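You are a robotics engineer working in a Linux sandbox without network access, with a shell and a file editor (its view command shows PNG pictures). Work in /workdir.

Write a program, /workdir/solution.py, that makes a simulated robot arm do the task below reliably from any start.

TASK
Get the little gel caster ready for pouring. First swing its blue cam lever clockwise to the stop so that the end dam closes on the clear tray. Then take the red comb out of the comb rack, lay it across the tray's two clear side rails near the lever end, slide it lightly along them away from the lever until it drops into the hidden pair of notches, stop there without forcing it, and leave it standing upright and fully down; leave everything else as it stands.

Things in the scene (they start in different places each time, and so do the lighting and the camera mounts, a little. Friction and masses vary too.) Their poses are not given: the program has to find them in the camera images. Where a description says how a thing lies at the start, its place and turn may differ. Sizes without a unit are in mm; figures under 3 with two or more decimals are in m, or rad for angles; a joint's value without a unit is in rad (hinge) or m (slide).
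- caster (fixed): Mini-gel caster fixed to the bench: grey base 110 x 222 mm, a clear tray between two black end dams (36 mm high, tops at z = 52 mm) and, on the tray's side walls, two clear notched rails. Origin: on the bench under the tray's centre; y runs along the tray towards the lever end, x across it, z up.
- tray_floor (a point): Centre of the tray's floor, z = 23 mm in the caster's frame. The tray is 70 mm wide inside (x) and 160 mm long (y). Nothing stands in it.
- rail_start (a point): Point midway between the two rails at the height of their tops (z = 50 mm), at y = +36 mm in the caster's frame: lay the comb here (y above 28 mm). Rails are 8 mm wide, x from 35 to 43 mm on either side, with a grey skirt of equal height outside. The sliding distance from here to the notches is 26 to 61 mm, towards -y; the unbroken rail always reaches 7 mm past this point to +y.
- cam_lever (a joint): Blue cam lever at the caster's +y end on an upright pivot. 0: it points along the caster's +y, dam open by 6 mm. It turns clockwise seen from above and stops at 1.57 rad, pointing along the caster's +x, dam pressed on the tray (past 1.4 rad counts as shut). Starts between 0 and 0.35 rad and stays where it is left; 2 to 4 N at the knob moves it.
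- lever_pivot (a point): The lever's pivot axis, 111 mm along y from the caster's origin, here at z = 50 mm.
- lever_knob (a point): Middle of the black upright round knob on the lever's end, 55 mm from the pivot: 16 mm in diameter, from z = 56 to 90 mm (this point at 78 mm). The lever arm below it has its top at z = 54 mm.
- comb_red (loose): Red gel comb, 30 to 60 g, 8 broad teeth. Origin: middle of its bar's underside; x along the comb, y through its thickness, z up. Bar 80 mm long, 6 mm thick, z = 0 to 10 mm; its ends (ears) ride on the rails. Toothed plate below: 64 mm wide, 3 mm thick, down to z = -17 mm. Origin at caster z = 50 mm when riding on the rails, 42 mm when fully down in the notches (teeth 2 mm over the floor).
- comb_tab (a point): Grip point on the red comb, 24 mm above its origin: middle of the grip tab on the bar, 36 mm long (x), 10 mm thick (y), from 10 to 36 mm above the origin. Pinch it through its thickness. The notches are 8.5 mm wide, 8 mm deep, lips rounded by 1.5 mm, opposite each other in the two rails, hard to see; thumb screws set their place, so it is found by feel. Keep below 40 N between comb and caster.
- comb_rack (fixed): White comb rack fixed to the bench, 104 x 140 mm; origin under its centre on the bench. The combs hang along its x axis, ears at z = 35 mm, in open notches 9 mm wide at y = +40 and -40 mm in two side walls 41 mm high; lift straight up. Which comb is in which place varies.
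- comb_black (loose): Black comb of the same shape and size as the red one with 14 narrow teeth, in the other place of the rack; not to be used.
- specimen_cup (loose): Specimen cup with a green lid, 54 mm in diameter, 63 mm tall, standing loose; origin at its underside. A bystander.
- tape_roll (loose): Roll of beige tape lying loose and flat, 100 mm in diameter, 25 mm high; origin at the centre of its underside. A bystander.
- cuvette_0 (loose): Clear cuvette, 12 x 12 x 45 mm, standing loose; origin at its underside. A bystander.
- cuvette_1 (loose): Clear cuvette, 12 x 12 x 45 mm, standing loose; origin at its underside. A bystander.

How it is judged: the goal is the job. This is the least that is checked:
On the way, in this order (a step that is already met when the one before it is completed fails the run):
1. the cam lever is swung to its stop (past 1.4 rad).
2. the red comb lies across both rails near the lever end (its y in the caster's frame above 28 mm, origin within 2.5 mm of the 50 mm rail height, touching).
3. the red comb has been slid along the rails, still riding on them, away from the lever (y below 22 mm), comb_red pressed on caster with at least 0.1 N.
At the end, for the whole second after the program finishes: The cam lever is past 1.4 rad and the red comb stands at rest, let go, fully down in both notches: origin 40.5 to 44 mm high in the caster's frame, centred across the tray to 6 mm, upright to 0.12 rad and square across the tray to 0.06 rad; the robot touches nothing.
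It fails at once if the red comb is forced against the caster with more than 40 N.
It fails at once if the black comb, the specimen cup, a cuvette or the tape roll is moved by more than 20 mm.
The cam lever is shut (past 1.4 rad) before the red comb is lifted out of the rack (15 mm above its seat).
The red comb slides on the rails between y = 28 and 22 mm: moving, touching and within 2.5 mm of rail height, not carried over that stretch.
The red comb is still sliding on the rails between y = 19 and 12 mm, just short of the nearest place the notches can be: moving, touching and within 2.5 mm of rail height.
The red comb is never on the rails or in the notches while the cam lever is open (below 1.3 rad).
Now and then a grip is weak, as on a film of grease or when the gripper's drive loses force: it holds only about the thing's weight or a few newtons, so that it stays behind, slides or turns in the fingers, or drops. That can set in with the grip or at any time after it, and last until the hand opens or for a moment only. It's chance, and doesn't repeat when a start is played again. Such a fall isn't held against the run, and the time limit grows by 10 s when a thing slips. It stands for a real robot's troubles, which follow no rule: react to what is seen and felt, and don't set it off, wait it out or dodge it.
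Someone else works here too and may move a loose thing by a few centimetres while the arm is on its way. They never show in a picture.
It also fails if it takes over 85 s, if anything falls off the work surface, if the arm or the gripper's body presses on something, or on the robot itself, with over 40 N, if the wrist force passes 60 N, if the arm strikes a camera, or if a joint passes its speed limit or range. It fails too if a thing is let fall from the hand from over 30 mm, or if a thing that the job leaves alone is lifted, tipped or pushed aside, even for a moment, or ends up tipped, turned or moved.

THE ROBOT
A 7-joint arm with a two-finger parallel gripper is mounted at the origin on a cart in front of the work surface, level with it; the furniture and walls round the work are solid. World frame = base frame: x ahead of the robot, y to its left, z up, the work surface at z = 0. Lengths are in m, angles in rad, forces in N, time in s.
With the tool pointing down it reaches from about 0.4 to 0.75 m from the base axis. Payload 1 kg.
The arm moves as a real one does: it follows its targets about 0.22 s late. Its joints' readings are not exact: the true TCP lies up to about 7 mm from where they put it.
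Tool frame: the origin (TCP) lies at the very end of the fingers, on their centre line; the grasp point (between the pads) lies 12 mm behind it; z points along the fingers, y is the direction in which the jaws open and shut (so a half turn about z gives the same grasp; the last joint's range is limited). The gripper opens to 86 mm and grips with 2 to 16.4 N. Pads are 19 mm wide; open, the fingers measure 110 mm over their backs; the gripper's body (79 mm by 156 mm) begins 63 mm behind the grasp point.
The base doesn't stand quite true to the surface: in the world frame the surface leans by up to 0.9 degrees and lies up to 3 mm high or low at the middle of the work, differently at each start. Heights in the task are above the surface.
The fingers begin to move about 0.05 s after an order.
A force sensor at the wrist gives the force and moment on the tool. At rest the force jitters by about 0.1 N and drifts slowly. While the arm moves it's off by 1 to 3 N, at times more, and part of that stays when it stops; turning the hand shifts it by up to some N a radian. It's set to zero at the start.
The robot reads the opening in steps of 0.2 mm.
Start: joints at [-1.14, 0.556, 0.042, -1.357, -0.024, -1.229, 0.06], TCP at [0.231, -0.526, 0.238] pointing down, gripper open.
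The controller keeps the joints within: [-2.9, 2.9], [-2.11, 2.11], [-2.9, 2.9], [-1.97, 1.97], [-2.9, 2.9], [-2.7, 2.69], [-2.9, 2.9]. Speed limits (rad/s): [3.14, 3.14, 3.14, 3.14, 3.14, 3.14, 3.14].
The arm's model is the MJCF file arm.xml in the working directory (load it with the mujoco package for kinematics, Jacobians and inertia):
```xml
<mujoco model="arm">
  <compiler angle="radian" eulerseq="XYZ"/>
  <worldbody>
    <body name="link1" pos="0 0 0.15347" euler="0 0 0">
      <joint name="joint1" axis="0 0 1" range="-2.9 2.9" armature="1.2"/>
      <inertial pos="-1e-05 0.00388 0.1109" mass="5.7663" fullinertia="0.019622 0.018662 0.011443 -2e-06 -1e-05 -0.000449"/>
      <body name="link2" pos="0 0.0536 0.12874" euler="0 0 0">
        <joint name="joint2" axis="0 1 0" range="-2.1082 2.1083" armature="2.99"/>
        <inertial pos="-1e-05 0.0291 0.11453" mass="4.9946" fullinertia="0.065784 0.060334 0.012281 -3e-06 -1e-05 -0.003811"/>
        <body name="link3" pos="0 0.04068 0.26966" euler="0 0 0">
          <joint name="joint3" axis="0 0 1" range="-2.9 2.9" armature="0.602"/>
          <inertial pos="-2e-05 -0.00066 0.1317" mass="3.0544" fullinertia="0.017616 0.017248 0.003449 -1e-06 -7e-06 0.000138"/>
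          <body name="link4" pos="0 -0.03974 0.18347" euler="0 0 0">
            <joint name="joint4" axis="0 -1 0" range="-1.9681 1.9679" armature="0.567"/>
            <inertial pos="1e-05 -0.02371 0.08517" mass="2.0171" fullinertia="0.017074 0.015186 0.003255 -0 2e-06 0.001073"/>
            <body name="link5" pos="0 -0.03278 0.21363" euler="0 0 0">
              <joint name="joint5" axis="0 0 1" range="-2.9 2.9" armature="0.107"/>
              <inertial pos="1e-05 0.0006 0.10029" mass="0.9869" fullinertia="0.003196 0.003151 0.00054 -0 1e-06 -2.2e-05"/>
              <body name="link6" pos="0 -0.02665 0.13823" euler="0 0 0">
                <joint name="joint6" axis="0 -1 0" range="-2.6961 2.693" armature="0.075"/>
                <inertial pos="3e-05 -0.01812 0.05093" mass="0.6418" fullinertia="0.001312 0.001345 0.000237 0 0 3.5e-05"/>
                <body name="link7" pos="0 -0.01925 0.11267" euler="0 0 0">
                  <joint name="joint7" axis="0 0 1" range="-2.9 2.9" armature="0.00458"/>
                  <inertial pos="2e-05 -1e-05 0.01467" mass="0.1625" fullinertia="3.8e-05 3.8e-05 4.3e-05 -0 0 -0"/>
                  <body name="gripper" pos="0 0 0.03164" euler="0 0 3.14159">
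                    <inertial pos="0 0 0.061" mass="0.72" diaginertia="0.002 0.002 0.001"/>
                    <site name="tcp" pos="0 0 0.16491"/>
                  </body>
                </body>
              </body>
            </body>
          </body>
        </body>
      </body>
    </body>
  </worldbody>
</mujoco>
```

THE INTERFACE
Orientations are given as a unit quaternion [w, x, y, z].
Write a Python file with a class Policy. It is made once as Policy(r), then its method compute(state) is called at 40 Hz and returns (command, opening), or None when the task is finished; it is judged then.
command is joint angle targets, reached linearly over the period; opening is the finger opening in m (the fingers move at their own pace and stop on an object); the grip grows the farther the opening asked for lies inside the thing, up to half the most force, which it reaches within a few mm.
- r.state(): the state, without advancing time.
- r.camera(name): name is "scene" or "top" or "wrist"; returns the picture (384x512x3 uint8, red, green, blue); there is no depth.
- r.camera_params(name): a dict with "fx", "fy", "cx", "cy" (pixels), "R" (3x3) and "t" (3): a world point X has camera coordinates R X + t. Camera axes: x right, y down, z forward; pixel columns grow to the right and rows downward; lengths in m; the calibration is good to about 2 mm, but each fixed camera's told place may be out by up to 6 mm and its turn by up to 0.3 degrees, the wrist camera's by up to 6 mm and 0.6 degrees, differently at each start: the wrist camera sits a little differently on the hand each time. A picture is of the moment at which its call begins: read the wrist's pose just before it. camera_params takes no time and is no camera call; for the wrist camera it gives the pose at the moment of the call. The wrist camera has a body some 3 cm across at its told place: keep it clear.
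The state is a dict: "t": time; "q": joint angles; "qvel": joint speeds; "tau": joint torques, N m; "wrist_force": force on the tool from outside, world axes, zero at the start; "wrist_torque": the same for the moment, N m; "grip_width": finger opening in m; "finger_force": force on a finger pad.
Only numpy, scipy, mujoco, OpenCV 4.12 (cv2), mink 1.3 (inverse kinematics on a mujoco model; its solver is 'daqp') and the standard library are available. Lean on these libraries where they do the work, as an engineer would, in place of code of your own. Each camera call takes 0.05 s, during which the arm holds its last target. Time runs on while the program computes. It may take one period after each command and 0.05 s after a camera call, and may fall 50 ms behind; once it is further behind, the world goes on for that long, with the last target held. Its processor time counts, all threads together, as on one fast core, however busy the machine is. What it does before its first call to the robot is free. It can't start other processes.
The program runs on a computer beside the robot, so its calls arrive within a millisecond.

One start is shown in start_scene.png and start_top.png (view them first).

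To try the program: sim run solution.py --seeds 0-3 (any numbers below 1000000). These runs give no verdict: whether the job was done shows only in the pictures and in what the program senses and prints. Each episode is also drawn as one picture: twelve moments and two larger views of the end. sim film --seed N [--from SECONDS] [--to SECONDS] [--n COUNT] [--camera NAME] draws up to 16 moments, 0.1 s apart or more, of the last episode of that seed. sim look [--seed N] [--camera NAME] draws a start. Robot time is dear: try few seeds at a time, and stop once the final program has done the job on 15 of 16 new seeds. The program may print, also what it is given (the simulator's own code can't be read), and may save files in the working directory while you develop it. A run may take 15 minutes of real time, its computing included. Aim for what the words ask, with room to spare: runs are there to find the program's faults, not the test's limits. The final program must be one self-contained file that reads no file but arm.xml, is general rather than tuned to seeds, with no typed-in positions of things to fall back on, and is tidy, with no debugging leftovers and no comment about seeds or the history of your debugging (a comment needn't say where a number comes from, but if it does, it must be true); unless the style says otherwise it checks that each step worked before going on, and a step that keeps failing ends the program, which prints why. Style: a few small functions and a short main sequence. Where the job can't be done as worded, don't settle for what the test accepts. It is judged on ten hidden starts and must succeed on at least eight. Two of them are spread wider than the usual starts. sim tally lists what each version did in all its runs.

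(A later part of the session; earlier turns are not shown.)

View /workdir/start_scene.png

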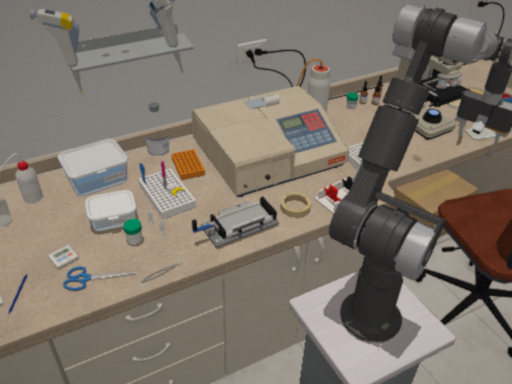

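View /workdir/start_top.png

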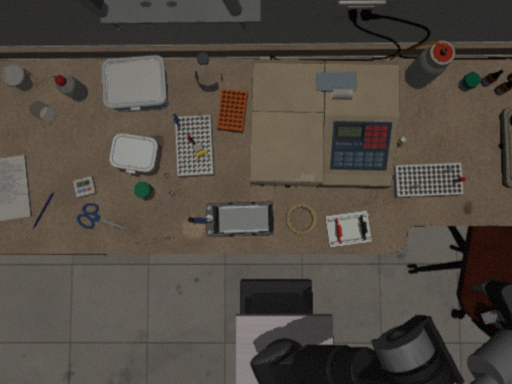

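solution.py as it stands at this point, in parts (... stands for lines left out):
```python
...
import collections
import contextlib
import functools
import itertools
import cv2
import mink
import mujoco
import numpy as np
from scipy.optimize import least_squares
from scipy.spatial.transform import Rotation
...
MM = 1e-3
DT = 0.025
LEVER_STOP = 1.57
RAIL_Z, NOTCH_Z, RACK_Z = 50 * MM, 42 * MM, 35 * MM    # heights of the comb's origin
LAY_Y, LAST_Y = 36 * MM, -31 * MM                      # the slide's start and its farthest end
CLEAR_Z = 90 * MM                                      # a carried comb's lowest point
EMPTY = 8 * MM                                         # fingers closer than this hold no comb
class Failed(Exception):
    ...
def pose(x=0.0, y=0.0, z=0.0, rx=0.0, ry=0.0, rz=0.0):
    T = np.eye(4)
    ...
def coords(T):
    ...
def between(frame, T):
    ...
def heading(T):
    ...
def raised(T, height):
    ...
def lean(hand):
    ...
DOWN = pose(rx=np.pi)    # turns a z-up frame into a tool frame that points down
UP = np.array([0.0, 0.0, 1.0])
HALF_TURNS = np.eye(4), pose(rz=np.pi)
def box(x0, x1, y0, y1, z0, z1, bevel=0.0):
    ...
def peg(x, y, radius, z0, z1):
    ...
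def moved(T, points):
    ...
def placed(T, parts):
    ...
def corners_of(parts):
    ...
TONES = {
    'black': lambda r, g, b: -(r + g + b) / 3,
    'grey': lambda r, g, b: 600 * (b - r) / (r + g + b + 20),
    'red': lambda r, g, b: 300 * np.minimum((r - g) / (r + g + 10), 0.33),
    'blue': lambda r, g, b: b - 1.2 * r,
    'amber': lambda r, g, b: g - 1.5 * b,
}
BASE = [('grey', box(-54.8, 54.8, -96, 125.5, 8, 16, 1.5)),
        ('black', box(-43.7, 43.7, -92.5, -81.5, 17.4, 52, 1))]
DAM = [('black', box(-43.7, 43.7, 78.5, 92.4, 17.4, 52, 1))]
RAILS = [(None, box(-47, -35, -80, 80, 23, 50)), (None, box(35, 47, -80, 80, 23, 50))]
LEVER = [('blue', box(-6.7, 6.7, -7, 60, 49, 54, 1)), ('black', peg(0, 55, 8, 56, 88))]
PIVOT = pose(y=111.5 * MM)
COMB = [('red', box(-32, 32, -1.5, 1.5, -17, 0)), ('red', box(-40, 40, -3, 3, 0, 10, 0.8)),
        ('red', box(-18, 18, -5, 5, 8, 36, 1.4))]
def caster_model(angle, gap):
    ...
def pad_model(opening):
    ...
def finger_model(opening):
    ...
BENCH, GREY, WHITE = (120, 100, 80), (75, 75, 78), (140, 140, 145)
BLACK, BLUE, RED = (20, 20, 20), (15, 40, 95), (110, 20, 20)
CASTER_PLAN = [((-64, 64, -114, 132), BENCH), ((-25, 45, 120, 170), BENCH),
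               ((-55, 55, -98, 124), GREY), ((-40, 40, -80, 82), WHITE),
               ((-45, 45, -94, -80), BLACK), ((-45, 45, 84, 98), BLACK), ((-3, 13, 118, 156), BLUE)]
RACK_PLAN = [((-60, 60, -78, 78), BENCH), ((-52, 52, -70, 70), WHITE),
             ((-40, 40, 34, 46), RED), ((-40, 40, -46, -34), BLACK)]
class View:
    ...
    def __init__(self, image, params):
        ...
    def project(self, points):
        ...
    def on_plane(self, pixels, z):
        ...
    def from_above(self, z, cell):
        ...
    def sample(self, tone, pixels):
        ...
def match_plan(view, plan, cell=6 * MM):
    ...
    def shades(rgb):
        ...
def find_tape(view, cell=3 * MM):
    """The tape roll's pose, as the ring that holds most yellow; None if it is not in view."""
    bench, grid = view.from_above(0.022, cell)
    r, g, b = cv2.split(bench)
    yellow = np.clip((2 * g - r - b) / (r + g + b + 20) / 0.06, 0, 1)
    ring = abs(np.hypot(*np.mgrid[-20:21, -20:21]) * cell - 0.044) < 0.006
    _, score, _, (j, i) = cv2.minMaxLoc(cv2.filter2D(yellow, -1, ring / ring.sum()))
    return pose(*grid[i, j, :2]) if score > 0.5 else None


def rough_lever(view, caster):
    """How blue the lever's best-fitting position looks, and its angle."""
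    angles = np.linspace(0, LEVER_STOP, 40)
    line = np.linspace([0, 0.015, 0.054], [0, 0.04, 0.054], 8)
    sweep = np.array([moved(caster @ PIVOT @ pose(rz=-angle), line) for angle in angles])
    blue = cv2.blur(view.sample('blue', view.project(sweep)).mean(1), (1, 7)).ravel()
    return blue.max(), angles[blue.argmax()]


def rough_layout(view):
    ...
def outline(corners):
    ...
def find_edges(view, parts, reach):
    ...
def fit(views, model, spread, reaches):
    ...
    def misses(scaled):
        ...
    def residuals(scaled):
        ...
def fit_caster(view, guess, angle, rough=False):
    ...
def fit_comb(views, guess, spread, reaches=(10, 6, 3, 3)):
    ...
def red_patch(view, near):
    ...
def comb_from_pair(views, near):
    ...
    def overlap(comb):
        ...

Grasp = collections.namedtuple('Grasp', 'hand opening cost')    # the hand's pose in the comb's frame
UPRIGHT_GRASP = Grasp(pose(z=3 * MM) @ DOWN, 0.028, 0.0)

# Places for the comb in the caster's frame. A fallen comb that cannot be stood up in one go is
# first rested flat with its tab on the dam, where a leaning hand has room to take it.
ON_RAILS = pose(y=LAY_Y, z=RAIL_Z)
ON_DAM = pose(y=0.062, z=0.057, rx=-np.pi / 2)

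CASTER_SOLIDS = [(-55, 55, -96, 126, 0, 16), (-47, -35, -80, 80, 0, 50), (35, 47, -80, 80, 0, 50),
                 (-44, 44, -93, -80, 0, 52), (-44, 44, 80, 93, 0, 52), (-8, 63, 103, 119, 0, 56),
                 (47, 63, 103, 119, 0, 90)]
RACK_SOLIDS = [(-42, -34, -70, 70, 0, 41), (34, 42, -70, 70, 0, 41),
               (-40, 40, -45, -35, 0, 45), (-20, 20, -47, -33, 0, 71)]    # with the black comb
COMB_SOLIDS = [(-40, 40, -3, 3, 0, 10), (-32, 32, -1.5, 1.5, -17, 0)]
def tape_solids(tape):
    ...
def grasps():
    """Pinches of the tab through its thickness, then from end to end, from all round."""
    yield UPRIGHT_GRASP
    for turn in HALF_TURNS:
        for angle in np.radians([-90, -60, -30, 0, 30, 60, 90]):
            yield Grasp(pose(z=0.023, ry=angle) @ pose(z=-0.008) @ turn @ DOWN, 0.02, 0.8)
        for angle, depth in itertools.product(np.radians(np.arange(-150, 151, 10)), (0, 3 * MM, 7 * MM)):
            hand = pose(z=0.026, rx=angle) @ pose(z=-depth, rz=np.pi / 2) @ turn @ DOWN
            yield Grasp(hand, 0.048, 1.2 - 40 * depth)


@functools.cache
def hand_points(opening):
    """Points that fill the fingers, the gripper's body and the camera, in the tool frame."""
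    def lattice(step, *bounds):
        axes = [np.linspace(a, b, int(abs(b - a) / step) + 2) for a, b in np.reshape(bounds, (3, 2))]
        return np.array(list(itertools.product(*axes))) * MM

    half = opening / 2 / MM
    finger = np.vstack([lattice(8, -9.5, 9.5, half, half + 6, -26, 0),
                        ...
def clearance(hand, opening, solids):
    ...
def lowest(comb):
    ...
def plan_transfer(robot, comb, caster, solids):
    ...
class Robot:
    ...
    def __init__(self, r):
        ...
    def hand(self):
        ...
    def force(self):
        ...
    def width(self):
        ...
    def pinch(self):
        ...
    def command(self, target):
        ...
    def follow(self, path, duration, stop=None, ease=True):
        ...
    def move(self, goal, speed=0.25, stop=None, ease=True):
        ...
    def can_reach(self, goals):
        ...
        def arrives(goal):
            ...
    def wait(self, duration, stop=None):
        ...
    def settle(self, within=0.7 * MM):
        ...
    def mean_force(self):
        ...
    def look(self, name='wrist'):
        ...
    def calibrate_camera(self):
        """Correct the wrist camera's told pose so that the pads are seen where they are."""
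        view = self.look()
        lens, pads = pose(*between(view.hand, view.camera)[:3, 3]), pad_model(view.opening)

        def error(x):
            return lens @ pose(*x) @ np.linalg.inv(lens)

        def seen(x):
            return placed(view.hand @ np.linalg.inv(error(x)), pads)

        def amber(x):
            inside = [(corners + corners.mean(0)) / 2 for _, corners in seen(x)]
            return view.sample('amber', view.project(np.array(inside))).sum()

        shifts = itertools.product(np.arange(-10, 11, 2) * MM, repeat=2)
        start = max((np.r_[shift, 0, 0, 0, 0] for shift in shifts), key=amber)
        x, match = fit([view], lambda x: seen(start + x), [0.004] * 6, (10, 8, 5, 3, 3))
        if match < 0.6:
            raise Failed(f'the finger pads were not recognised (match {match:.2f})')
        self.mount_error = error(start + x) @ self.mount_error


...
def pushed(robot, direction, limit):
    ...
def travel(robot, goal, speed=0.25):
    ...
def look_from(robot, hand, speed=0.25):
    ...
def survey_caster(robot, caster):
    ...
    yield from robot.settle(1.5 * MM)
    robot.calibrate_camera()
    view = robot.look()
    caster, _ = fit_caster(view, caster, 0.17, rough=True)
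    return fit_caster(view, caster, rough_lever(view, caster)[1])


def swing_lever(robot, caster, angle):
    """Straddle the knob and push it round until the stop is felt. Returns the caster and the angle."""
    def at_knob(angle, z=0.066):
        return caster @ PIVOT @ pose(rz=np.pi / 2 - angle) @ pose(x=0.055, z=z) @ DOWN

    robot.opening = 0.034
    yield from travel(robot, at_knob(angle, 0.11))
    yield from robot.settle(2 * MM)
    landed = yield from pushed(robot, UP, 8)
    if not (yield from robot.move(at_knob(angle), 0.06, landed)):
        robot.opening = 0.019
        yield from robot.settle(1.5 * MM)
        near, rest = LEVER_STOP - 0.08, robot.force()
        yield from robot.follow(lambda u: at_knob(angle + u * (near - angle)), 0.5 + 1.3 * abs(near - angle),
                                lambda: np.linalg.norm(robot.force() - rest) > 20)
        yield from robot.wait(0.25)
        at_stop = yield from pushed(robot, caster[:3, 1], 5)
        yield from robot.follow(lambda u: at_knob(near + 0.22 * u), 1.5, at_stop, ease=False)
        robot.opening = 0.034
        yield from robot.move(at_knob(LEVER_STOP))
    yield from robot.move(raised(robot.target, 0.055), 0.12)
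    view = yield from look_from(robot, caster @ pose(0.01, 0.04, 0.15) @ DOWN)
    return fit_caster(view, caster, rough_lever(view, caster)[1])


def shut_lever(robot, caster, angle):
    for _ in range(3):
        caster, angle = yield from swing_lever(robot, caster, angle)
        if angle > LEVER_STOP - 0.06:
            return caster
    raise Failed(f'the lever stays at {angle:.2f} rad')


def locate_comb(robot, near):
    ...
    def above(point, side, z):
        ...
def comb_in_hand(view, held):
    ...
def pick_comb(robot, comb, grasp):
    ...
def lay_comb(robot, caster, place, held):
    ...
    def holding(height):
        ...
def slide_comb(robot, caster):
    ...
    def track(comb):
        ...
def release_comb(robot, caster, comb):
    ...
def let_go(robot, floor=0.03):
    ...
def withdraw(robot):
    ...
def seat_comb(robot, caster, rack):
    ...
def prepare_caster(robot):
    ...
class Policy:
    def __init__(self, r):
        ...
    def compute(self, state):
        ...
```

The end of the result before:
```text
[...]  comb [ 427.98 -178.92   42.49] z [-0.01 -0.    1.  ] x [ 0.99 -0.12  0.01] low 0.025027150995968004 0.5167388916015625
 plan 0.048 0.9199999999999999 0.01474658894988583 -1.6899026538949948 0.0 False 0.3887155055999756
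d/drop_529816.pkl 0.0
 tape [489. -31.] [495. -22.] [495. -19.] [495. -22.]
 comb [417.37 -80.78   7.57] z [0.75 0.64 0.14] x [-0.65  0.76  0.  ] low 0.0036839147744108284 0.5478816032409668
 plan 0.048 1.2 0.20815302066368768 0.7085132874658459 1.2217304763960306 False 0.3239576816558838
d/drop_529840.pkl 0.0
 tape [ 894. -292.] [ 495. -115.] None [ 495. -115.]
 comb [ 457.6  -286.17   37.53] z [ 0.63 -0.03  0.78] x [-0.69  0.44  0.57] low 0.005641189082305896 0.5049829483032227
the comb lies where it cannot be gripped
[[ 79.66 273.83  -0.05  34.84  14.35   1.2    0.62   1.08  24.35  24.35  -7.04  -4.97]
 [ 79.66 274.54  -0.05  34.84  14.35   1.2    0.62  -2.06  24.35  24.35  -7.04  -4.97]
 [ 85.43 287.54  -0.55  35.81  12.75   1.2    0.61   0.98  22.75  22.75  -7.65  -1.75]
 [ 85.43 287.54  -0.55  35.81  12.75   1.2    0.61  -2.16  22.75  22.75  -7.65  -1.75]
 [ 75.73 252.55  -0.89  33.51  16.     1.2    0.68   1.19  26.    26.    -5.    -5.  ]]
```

```bash
cd /workdir; python - <<'E'
exec(open('ed.py').read())
span("        for angle, depth in itertools","\n\n@functools",'''        for (z, opening), angle, depth in itertools.product(
                ((0.021, 0.047), (0.027, 0.047), (0.033, 0.047), (-0.013, 0.075)),
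                np.radians(np.arange(-180, 180, 10)), (0, 3 * MM, 7 * MM)):
            hand = pose(z=z, rx=angle) @ pose(z=-depth, rz=np.pi / 2) @ turn @ DOWN
            yield Grasp(hand, opening, 1.2 - 60 * depth + 20 * abs(z - 0.024))
''')
rep('"""Pinches of the tab through its thickness, then from end to end, from all round."""','"""Pinches of the tab through its thickness, and of the tab or the teeth from end to end."""')
rep("z=0.057, rx","z=0.062, rx")
rep("yellow = np.clip((2 * g - r - b) / (r + g + b + 20) / 0.06, 0, 1)","yellow = np.clip((2 * g - r - b) / (r + g + b + 20) / 0.03 - 0.5, 0, 1)")
save()
E
python t5.py | grep -v '^ *\[' ; python - <<'E'
import glob,pickle,numpy as np,cv2
ims=[]
for f in sorted(glob.glob('/workdir/d/drop_*')):
    V,c,rk,fr=pickle.load(open(f,'rb'));r,g,b=cv2.split(cv2.GaussianBlur(V[1]['image'].astype('f4'),(0,0),.8));ims.append(np.clip(128+1500*(2*g-r-b)/(r+g+b+20),0,255).astype('u1'))
ims.append(ims[0]*0);cv2.imwrite('/workdir/m.png',np.vstack([np.hstack(ims[:4]),np.hstack(ims[4:])]))
E
```

View /workdir/m.png

```text
d/drop_527829.pkl 1.3574524847706572e-17
 tape [432.  38.] None None None
 comb [429.81 -60.35   1.64] z [-0.02  0.99  0.13] x [-1.   -0.02  0.01] low -0.0022104074802412918 0.5068418979644775
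 plan 0.047 1.26 0.21921986795710663 1.594670113207673 1.2217304763960306 False 0.5707294940948486
d/drop_527830.pkl -2.0778669724887632e-17
 tape [477. -82.] [480. -85.] None [480. -85.]
 comb [ 459.81 -265.33   13.08] z [-0.97  0.08  0.21] x [-0.07 -0.99  0.09] low 0.005000915423378461 0.4676175117492676
 plan 0.047 1.08 0.23574171670217348 3.054649881048324 0.0 True 0.9500067234039307
d/drop_527832.pkl -2.0778669724887632e-17
 tape [474.  20.] [477.  11.] [477.  11.] [477.  11.]
 comb [450.43  66.86  22.76] z [ 0.35  0.89 -0.28] x [-0.92  0.27 -0.3 ] low 0.0035016692881736783 0.4554276466369629
 plan 0.075 1.52 0.33032988708236993 1.250110563219927 0.17453292519943317 True 0.9181764125823975
d/drop_527915.pkl -2.0778669724887632e-17
 tape [ 486. -109.] [ 489. -109.] [ 486. -109.] [ 486. -109.]
 comb [532.22  52.91   6.97] z [0.24 0.96 0.16] x [-0.97  0.25 -0.01] low 0.0024656368964208588 0.34755444526672363
 plan 0.047 1.26 0.1849613786315621 1.3182764110197192 1.2217304763960306 False 0.6888725757598877
d/drop_529604.pkl 2.0778669724887632e-17
 tape [480. -49.] [ 153. -391.] None None
 comb [ 427.98 -178.92   42.49] z [-0.01 -0.    1.  ] x [ 0.99 -0.12  0.01] low 0.025027150995968004 0.3375058174133301
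 plan 0.047 0.84 0.01474658894988583 -1.6899026538949948 0.0 False 0.8588376045227051
d/drop_529816.pkl 0.0
 tape [489. -31.] [495. -22.] [495. -19.] [495. -22.]
 comb [417.37 -80.78   7.57] z [0.75 0.64 0.14] x [-0.65  0.76  0.  ] low 0.0036839147744108284 0.3524181842803955
 plan 0.047 1.08 0.20815302066368768 0.7085132874658459 1.2217304763960306 False 0.7271342277526855
d/drop_529840.pkl 0.0
 tape [675. -34.] [ 495. -115.] None [ 495. -115.]
 comb [ 457.6  -286.17   37.53] z [ 0.63 -0.03  0.78] x [-0.69  0.44  0.57] low 0.005641189082305896 0.3343648910522461
 plan 0.047 1.2 0.6232763845626508 1.0842925210901542 0.17453292519943317 False 0.6695704460144043
```

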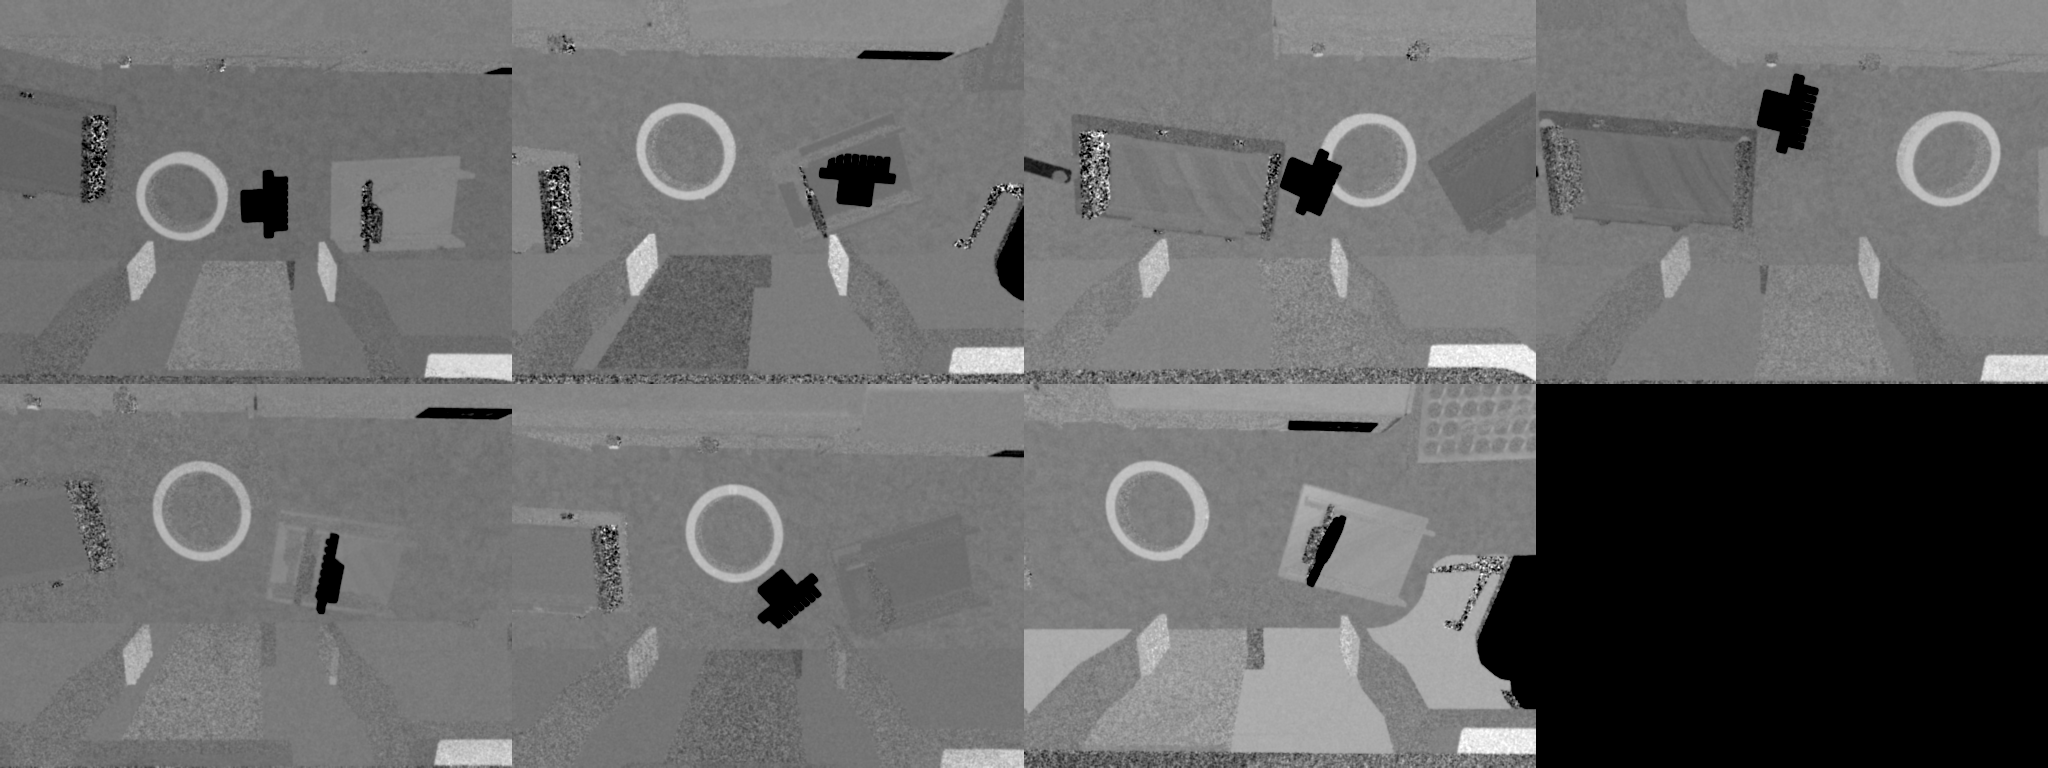

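```bash
cd /workdir; python - <<'E'
exec(open('ed.py').read())
span("    yellow = np.clip","\n\ndef rough_lever",'''    yellow = np.clip((2 * g - r - b) / (r + g + b + 20), -0.02, 0.08)
    off_ring = abs(np.hypot(*np.mgrid[-22:23, -22:23]) * cell - 0.044)
    ring, beside = off_ring < 0.005, (off_ring > 0.009) & (off_ring < 0.02)
    _, score, _, (j, i) = cv2.minMaxLoc(cv2.filter2D(yellow, -1, ring / ring.sum() - beside / beside.sum()))
    return pose(*grid[i, j, :2]) if score > 0.022 else None
''')
rep("as the ring that holds most yellow","as the ring that is yellowest against its surroundings")
save()
E
python t5.py | grep tape
cat > tamper.py <<'E'

_T={}
def _TAMPER(R,st,out):
    if 'frac' not in _T: _T['frac']=FRAC[int(R.r.camera_params('top')['t'][0]*1e6)%len(FRAC)]
    ev=[e for e in _EV if e[0]=='pick_comb']; c=[e for e in _EV if e[0]=='swing_lever']
    if ev and 't' not in _T:
        y=R.hand()[1,3]; _T.setdefault('y0',y)
        if y>_T['y0']+_T['frac']*(c[-1][3][0][1,3]+0.035-_T['y0']): _T['t']=st['t']; print('FORCED DROP',_T['frac'],st['t'])
    if 't' in _T and st['t']<_T['t']+0.25: return out[0],0.0108
    return out
E
cat solution.py hook.py > dev.py; sim run dev.py --seeds 23 | grep -v drawn
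(cat solution.py hook.py tamper.py; echo 'FRAC=[0.15]') > dev2.py; sim run dev2.py --seeds 11 | grep -v drawn;(cat solution.py hook.py tamper.py; echo 'FRAC=[0.7]') > dev2.py; sim run dev2.py --seeds 12 | grep -v drawn
```

```text
 tape [432.  38.] [444.  41.] [444.  38.] [444.  41.]
 tape [477. -82.] [480. -85.] None [480. -85.]
 tape [474.  20.] [477.  11.] [477.  11.] [477.  11.]
 tape [ 486. -109.] [ 489. -109.] [ 486. -109.] [ 486. -106.]
 tape [480. -49.] [486. -55.] [486. -58.] [486. -55.]
 tape [489. -31.] [495. -22.] [495. -19.] [495. -22.]
 tape [ 483. -112.] [ 495. -115.] None [ 495. -115.]
seed 23: ran (32.16 s, 1.33 s of it while the program computed)
  peaks (forces smoothed over 0.04 s; joint_speed as a share of its limit): {'wrist_N': 7.77, 'joint_speed': 0.66}
  printed:
    survey_caster 0.5-3.7 [ 436.8  210.4    3.3  -11.3   -5.9 -152. ] 0.22244970887053436
    swing_lever 3.7-12.3 [ 436.6  210.4    3.    -9.8   -6.2 -151.6] 1.5744481840570987
    locate_comb 12.3-15.6 [ 457.9 -153.3   40.7   -7.6  -11.8  -94.2] 14
    pick_comb 16.2-20.2 [    0.2     0.2     3.  -3141.4    -0.1     4.3]
    lay_comb 20.2-24.1 [ 436.8  210.4    3.1   -7.3   -7.1 -151.7]
    slide_comb 24.1-29.5 [ 0.6  5.4 42.5  7.9  7.6  1.2]
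    release_comb 29.5-30.9 [ 0.4  5.1 42.2  0.7 14.4  3.7]
    Done: the lever is shut and the comb stands in its notches.
    grip at 19.2083 weak []
    d/run_1616870.pkl min match [0.85 0.89 0.92]
1 run
seed 11: ran (56.52 s, 2.52 s of it while the program computed)
  peaks (forces smoothed over 0.04 s; joint_speed as a share of its limit): {'wrist_N': 7.1, 'joint_speed': 0.7}
  printed:
    survey_caster 0.3-3.5 [ 505.1  211.    -1.6  -11.4   -7.4 -182.1] 0.04536142874796925
    swing_lever 3.5-12.6 [ 504.9  210.8   -1.8  -10.7   -8.5 -182.3] 1.571815338755217
    locate_comb 12.6-16.2 [ 432.6 -239.5   34.9   -7.3  -12.1   53.6] 14
    pick_comb 16.7-20.8 [   0.1   -0.1    3.3 3141.5   -0.7   -3.4]
    FORCED DROP 0.15 21.45
    lay_comb 20.8-21.8 FAILED the comb was lost or struck something on the way
    Attempt 1: the comb was lost or struck something on the way.
    let_go 21.8-23.4 None
    locate_comb 23.4-25.6 [  430.9   -59.3     1.6    81.1 -2055.  -2297.2] 14
    plan 0.047 lean 0.24 1.21 head 1.65 rails 0.5167000000000002
    pick_comb 26.1-32.2 [ -25.5   -0.1    9.7 1461.1 1472.7 1019.2]
    lay_comb 32.2-36.4 [ 506.6  209.1   -1.6  -10.7   -9.5 -182.9]
    locate_comb 37.5-41.5 [ 512.4  246.1   47.5  -15.3   15.1 2963.6] 14
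    pick_comb 42.0-46.0 [   -0.1    -0.      2.8 -3140.3     2.6     3.5]
    lay_comb 46.0-48.9 [ 504.9  211.3   -1.8   -9.1   -9.8 -182.7]
    slide_comb 48.9-53.9 [-1.   8.1 42.1  4.   8.7 -7.8]
    release_comb 53.9-55.2 [-0.9  7.6 42.2 -4.9  6.7 -6.3]
    Done: the lever is shut and the comb stands in its notches.
    grip at 19.75 weak [(21.52, 0.0, 10.3), (21.6, 0.0, 10.6), (21.68, 0.0, 10.8), (21.75, 0.0, 10.8), (21.82, 0.0, 4.1), (21.9, 0.0, 0.9), (21.98, 0.0, 0.5), (22.05, 0.0, 0.5)]
    d/run_1627547.pkl min match [0.75 0.85 0.85]
1 run
seed 12: ran (4.61 s, 0.33 s of it while the program computed)
  peaks (forces smoothed over 0.04 s; joint_speed as a share of its limit): {'wrist_N': 0.9, 'joint_speed': 0.63}
  printed:
    survey_caster 0.4-3.3 FAILED the thing is out of sight
    Stopped: the thing is out of sight.
    d/run_1628907.pkl min match []
1 run
```

```bash
cd /workdir; python - <<'E'
exec(open('ed.py').read())
rep("""        view = self.look()
        lens""","""        view = self.look()
        view.hiders = []
        lens""")
save()
E
t(){ (cat solution.py hook.py tamper.py; echo "FRAC=[$2]") > dev_$1.py; sim run dev_$1.py --seeds $1 | grep -v -e 'grip at' -e survey -e '^1 run' > out_$1.txt; }
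t 12 0.7; t 10 0.25; t 24 0.04; t 25 0.88; cat out_12.txt out_10.txt out_24.txt out_25.txt
```

```text
seed 12: ran (77.48 s, 3.08 s of it while the program computed)
  peaks (forces smoothed over 0.04 s; joint_speed as a share of its limit): {'wrist_N': 11.16, 'joint_speed': 0.63}
  printed:
    swing_lever 3.6-12.5 [ 436.3  137.7    0.4   -6.6  -14.4 -125.3] 1.5709851966651658
    locate_comb 12.5-16.0 [ 462.2 -289.4   39.6  -10.6    2.3  371.3] 14
    pick_comb 16.7-20.8 [    0.3     0.1     2.7 -3141.      0.1    41.7]
    FORCED DROP 0.7 22.2167
    lay_comb 20.8-23.9 FAILED the comb was not recognised in the hand (match 0.05)
    Attempt 1: the comb was not recognised in the hand (match 0.05).
    let_go 23.9-25.6 None
    locate_comb 25.6-27.8 [ 441.1  154.2   40.9 -301.9 1995.4 1930.1] 0
    plan 0.047 lean 0.4 0.02 head 1.47 dam 0.2916000000000025
    pick_comb 28.1-34.3 [ -29.2   -0.2    7.1 1278.7 1290.6 1159. ]
    lay_comb 34.3-38.2 [ 435.5  137.2    1.1   -9.8  -13.9 -125.8]
    locate_comb 39.4-42.9 [ 441.9  194.5   38.5   90.3 1240.2 2679.8] 0
    plan 0.047 lean 0.02 0.88 head 1.38 rails 0.3083999999999989
    pick_comb 43.2-48.2 [  -24.8     0.     21.5 -1749.1  1752.9  -738.9]
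    lay_comb 48.2-53.6 [ 435.9  136.6   -0.5   -9.3  -13.8 -127.1]
    locate_comb 54.8-59.0 [ 441.1  174.2   50.6    1.6  -18.9 -129.2] 0
    pick_comb 59.3-63.2 [    0.      0.2     2.6 -3141.6    -1.1    12.6]
    lay_comb 63.2-66.1 [ 436.2  137.4    0.6   -4.9  -15.6 -125.4]
    slide_comb 66.1-74.7 [  1.7 -17.4  42.4  14.2   8.   14.2]
    release_comb 74.7-76.2 [  2.1 -17.4  43.1  10.8   5.1  14.5]
    Done: the lever is shut and the comb stands in its notches.
    d/run_1643076.pkl min match [0.05 0.16 0.18]
seed 12 drawn, picture: /workdir/pics/film_29_12.png
seed 10: ran (69.25 s, 3.23 s of it while the program computed)
  peaks (forces smoothed over 0.04 s; joint_speed as a share of its limit): {'wrist_N': 6.27, 'joint_speed': 0.65}
  printed:
    swing_lever 3.6-12.5 [ 454.1  202.6    3.6    1.9    2.6 -134.9] 1.5751988371159324
    locate_comb 12.5-15.6 [ 447.3 -115.5   37.     8.4    5.4  617.4] 14
    pick_comb 16.2-20.4 [   -0.3    -0.      3.4 -3140.2     1.4    -5.3]
    FORCED DROP 0.25 21.0833
    lay_comb 20.4-21.5 FAILED the comb was lost or struck something on the way
    Attempt 1: the comb was lost or struck something on the way.
    let_go 21.5-23.0 None
    locate_comb 23.0-25.5 [ 446.7   68.1   21.7  -83.5 2452.1 1738.5] 14
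    plan 0.075 lean 0.14 0.35 head 1.54 dam 0.5084000000000017
    let_go 30.7-32.3 None
    pick_comb 26.0-32.3 FAILED the grip was weak
    Attempt 2: the grip was weak.
    let_go 32.3-33.5 None
    locate_comb 33.5-36.7 [ 447.1   68.    22.1  -85.9 2451.4 1738. ] 14
    plan 0.075 lean 0.21 0.18 head 1.52 dam 0.4333999999999989
    pick_comb 37.1-42.6 [  12.4   -0.    -0.  1063.9 1062.8 1294.2]
    lay_comb 42.6-46.6 [ 453.8  202.2    4.8    3.2    4.7 -137.1]
    locate_comb 47.8-50.9 [ 462.   262.    42.4   92.7 1166.5 2785.1] 0
    plan 0.047 lean 0.1 0.7 head 1.44 rails 0.5249999999999986
    pick_comb 51.4-56.3 [  -20.8     0.     22.1 -1836.7  1835.3  -637.8]
    lay_comb 56.3-61.6 [ 453.8  199.2    3.7    4.7    4.8 -141. ]
    locate_comb 62.7-65.8 FAILED the red comb is not to be seen
    Attempt 5: the red comb is not to be seen.
    let_go 65.8-66.1 None
    locate_comb 66.1-67.7 FAILED the red comb is not to be seen
    Attempt 6: the red comb is not to be seen.
    let_go 67.7-68.0 None
    Stopped: the comb could not be seated.
    d/run_1653209.pkl min match [0.2  0.25 0.26]
seed 10 drawn, picture: /workdir/pics/film_30_10.png
seed 24: ran (56.83 s, 2.55 s of it while the program computed)
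  peaks (forces smoothed over 0.04 s; joint_speed as a share of its limit): {'wrist_N': 13.21, 'joint_speed': 0.7}
  printed:
    swing_lever 3.2-11.7 [479.1  81.4   1.   13.5 -17.8   8.6] 1.5690237643041114
    locate_comb 11.7-14.9 [ 442.  -275.    32.5   12.9  -27.1  504.3] 14
    pick_comb 15.5-19.8 [   -0.4    -0.1     3.6 -3139.7     0.4     9.2]
    FORCED DROP 0.04 20.2417
    lay_comb 19.8-20.6 FAILED the comb was lost or struck something on the way
    Attempt 1: the comb was lost or struck something on the way.
    let_go 20.6-22.1 None
    locate_comb 22.1-24.5 [ 470.1 -192.3    1.   284.1 1809.4 2264.6] 14
    plan 0.047 lean 0.13 1.24 head 1.27 rails 0.48340000000000316
    pick_comb 25.0-30.6 [ -20.    -0.1    8.2 1419.5 1425.5 1055.3]
    lay_comb 30.6-34.8 [478.   80.1   1.8  13.8 -17.6   8.8]
    locate_comb 35.9-39.8 [477.4 116.6  51.4  10.6 -17.8   2.4] 14
    pick_comb 40.4-44.4 [    0.1     0.      2.6 -3139.9     0.4    11.6]
    lay_comb 44.4-47.3 [478.7  81.3   1.1  14.3 -19.7   8.5]
    slide_comb 47.3-54.2 [ -0.9  -5.2  42.1  12.   -9.5 -10.9]
    release_comb 54.2-55.5 [-1.  -5.2 42.2 10.4  6.5 -7. ]
    Done: the lever is shut and the comb stands in its notches.
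    d/run_1663770.pkl min match [0.24 0.37 0.7 ]
seed 24 drawn, picture: /workdir/pics/film_31_24.png
seed 25: ran (46.46 s, 2.18 s of it while the program computed)
  peaks (forces smoothed over 0.04 s; joint_speed as a share of its limit): {'wrist_N': 16.23, 'joint_speed': 0.39}
  printed:
    swing_lever 3.1-12.2 [497.6 128.7   1.4  -3.2  -2.8 -47.3] 1.5746110613125772
    locate_comb 12.2-15.9 [ 465.  -270.    39.4    3.   -17.   213.3] 14
    pick_comb 16.7-20.8 [   -0.1     0.1     2.9 -3140.3     1.5   -16.7]
    FORCED DROP 0.88 22.3583
    lay_comb 20.8-23.8 FAILED the comb was not recognised in the hand (match 0.06)
    Attempt 1: the comb was not recognised in the hand (match 0.06).
    let_go 23.8-25.5 None
    locate_comb 25.5-28.0 [499.3 158.   51.7   6.3  -1.3 -50.4] 0
    pick_comb 28.4-32.4 [   -0.3     0.1     3.1 -3140.2     2.6    29.2]
    lay_comb 32.4-35.2 [497.  128.4   1.6  -0.2  -2.6 -47.4]
    slide_comb 35.2-43.8 [  0.5 -18.3  42.8   9.1   8.1  12.7]
    release_comb 43.8-45.2 [  0.8 -18.   42.4   8.3  19.3  12. ]
    Done: the lever is shut and the comb stands in its notches.
    d/run_1673457.pkl min match [0.06 0.85 0.87]
seed 25 drawn, picture: /workdir/pics/film_32_25.png
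```

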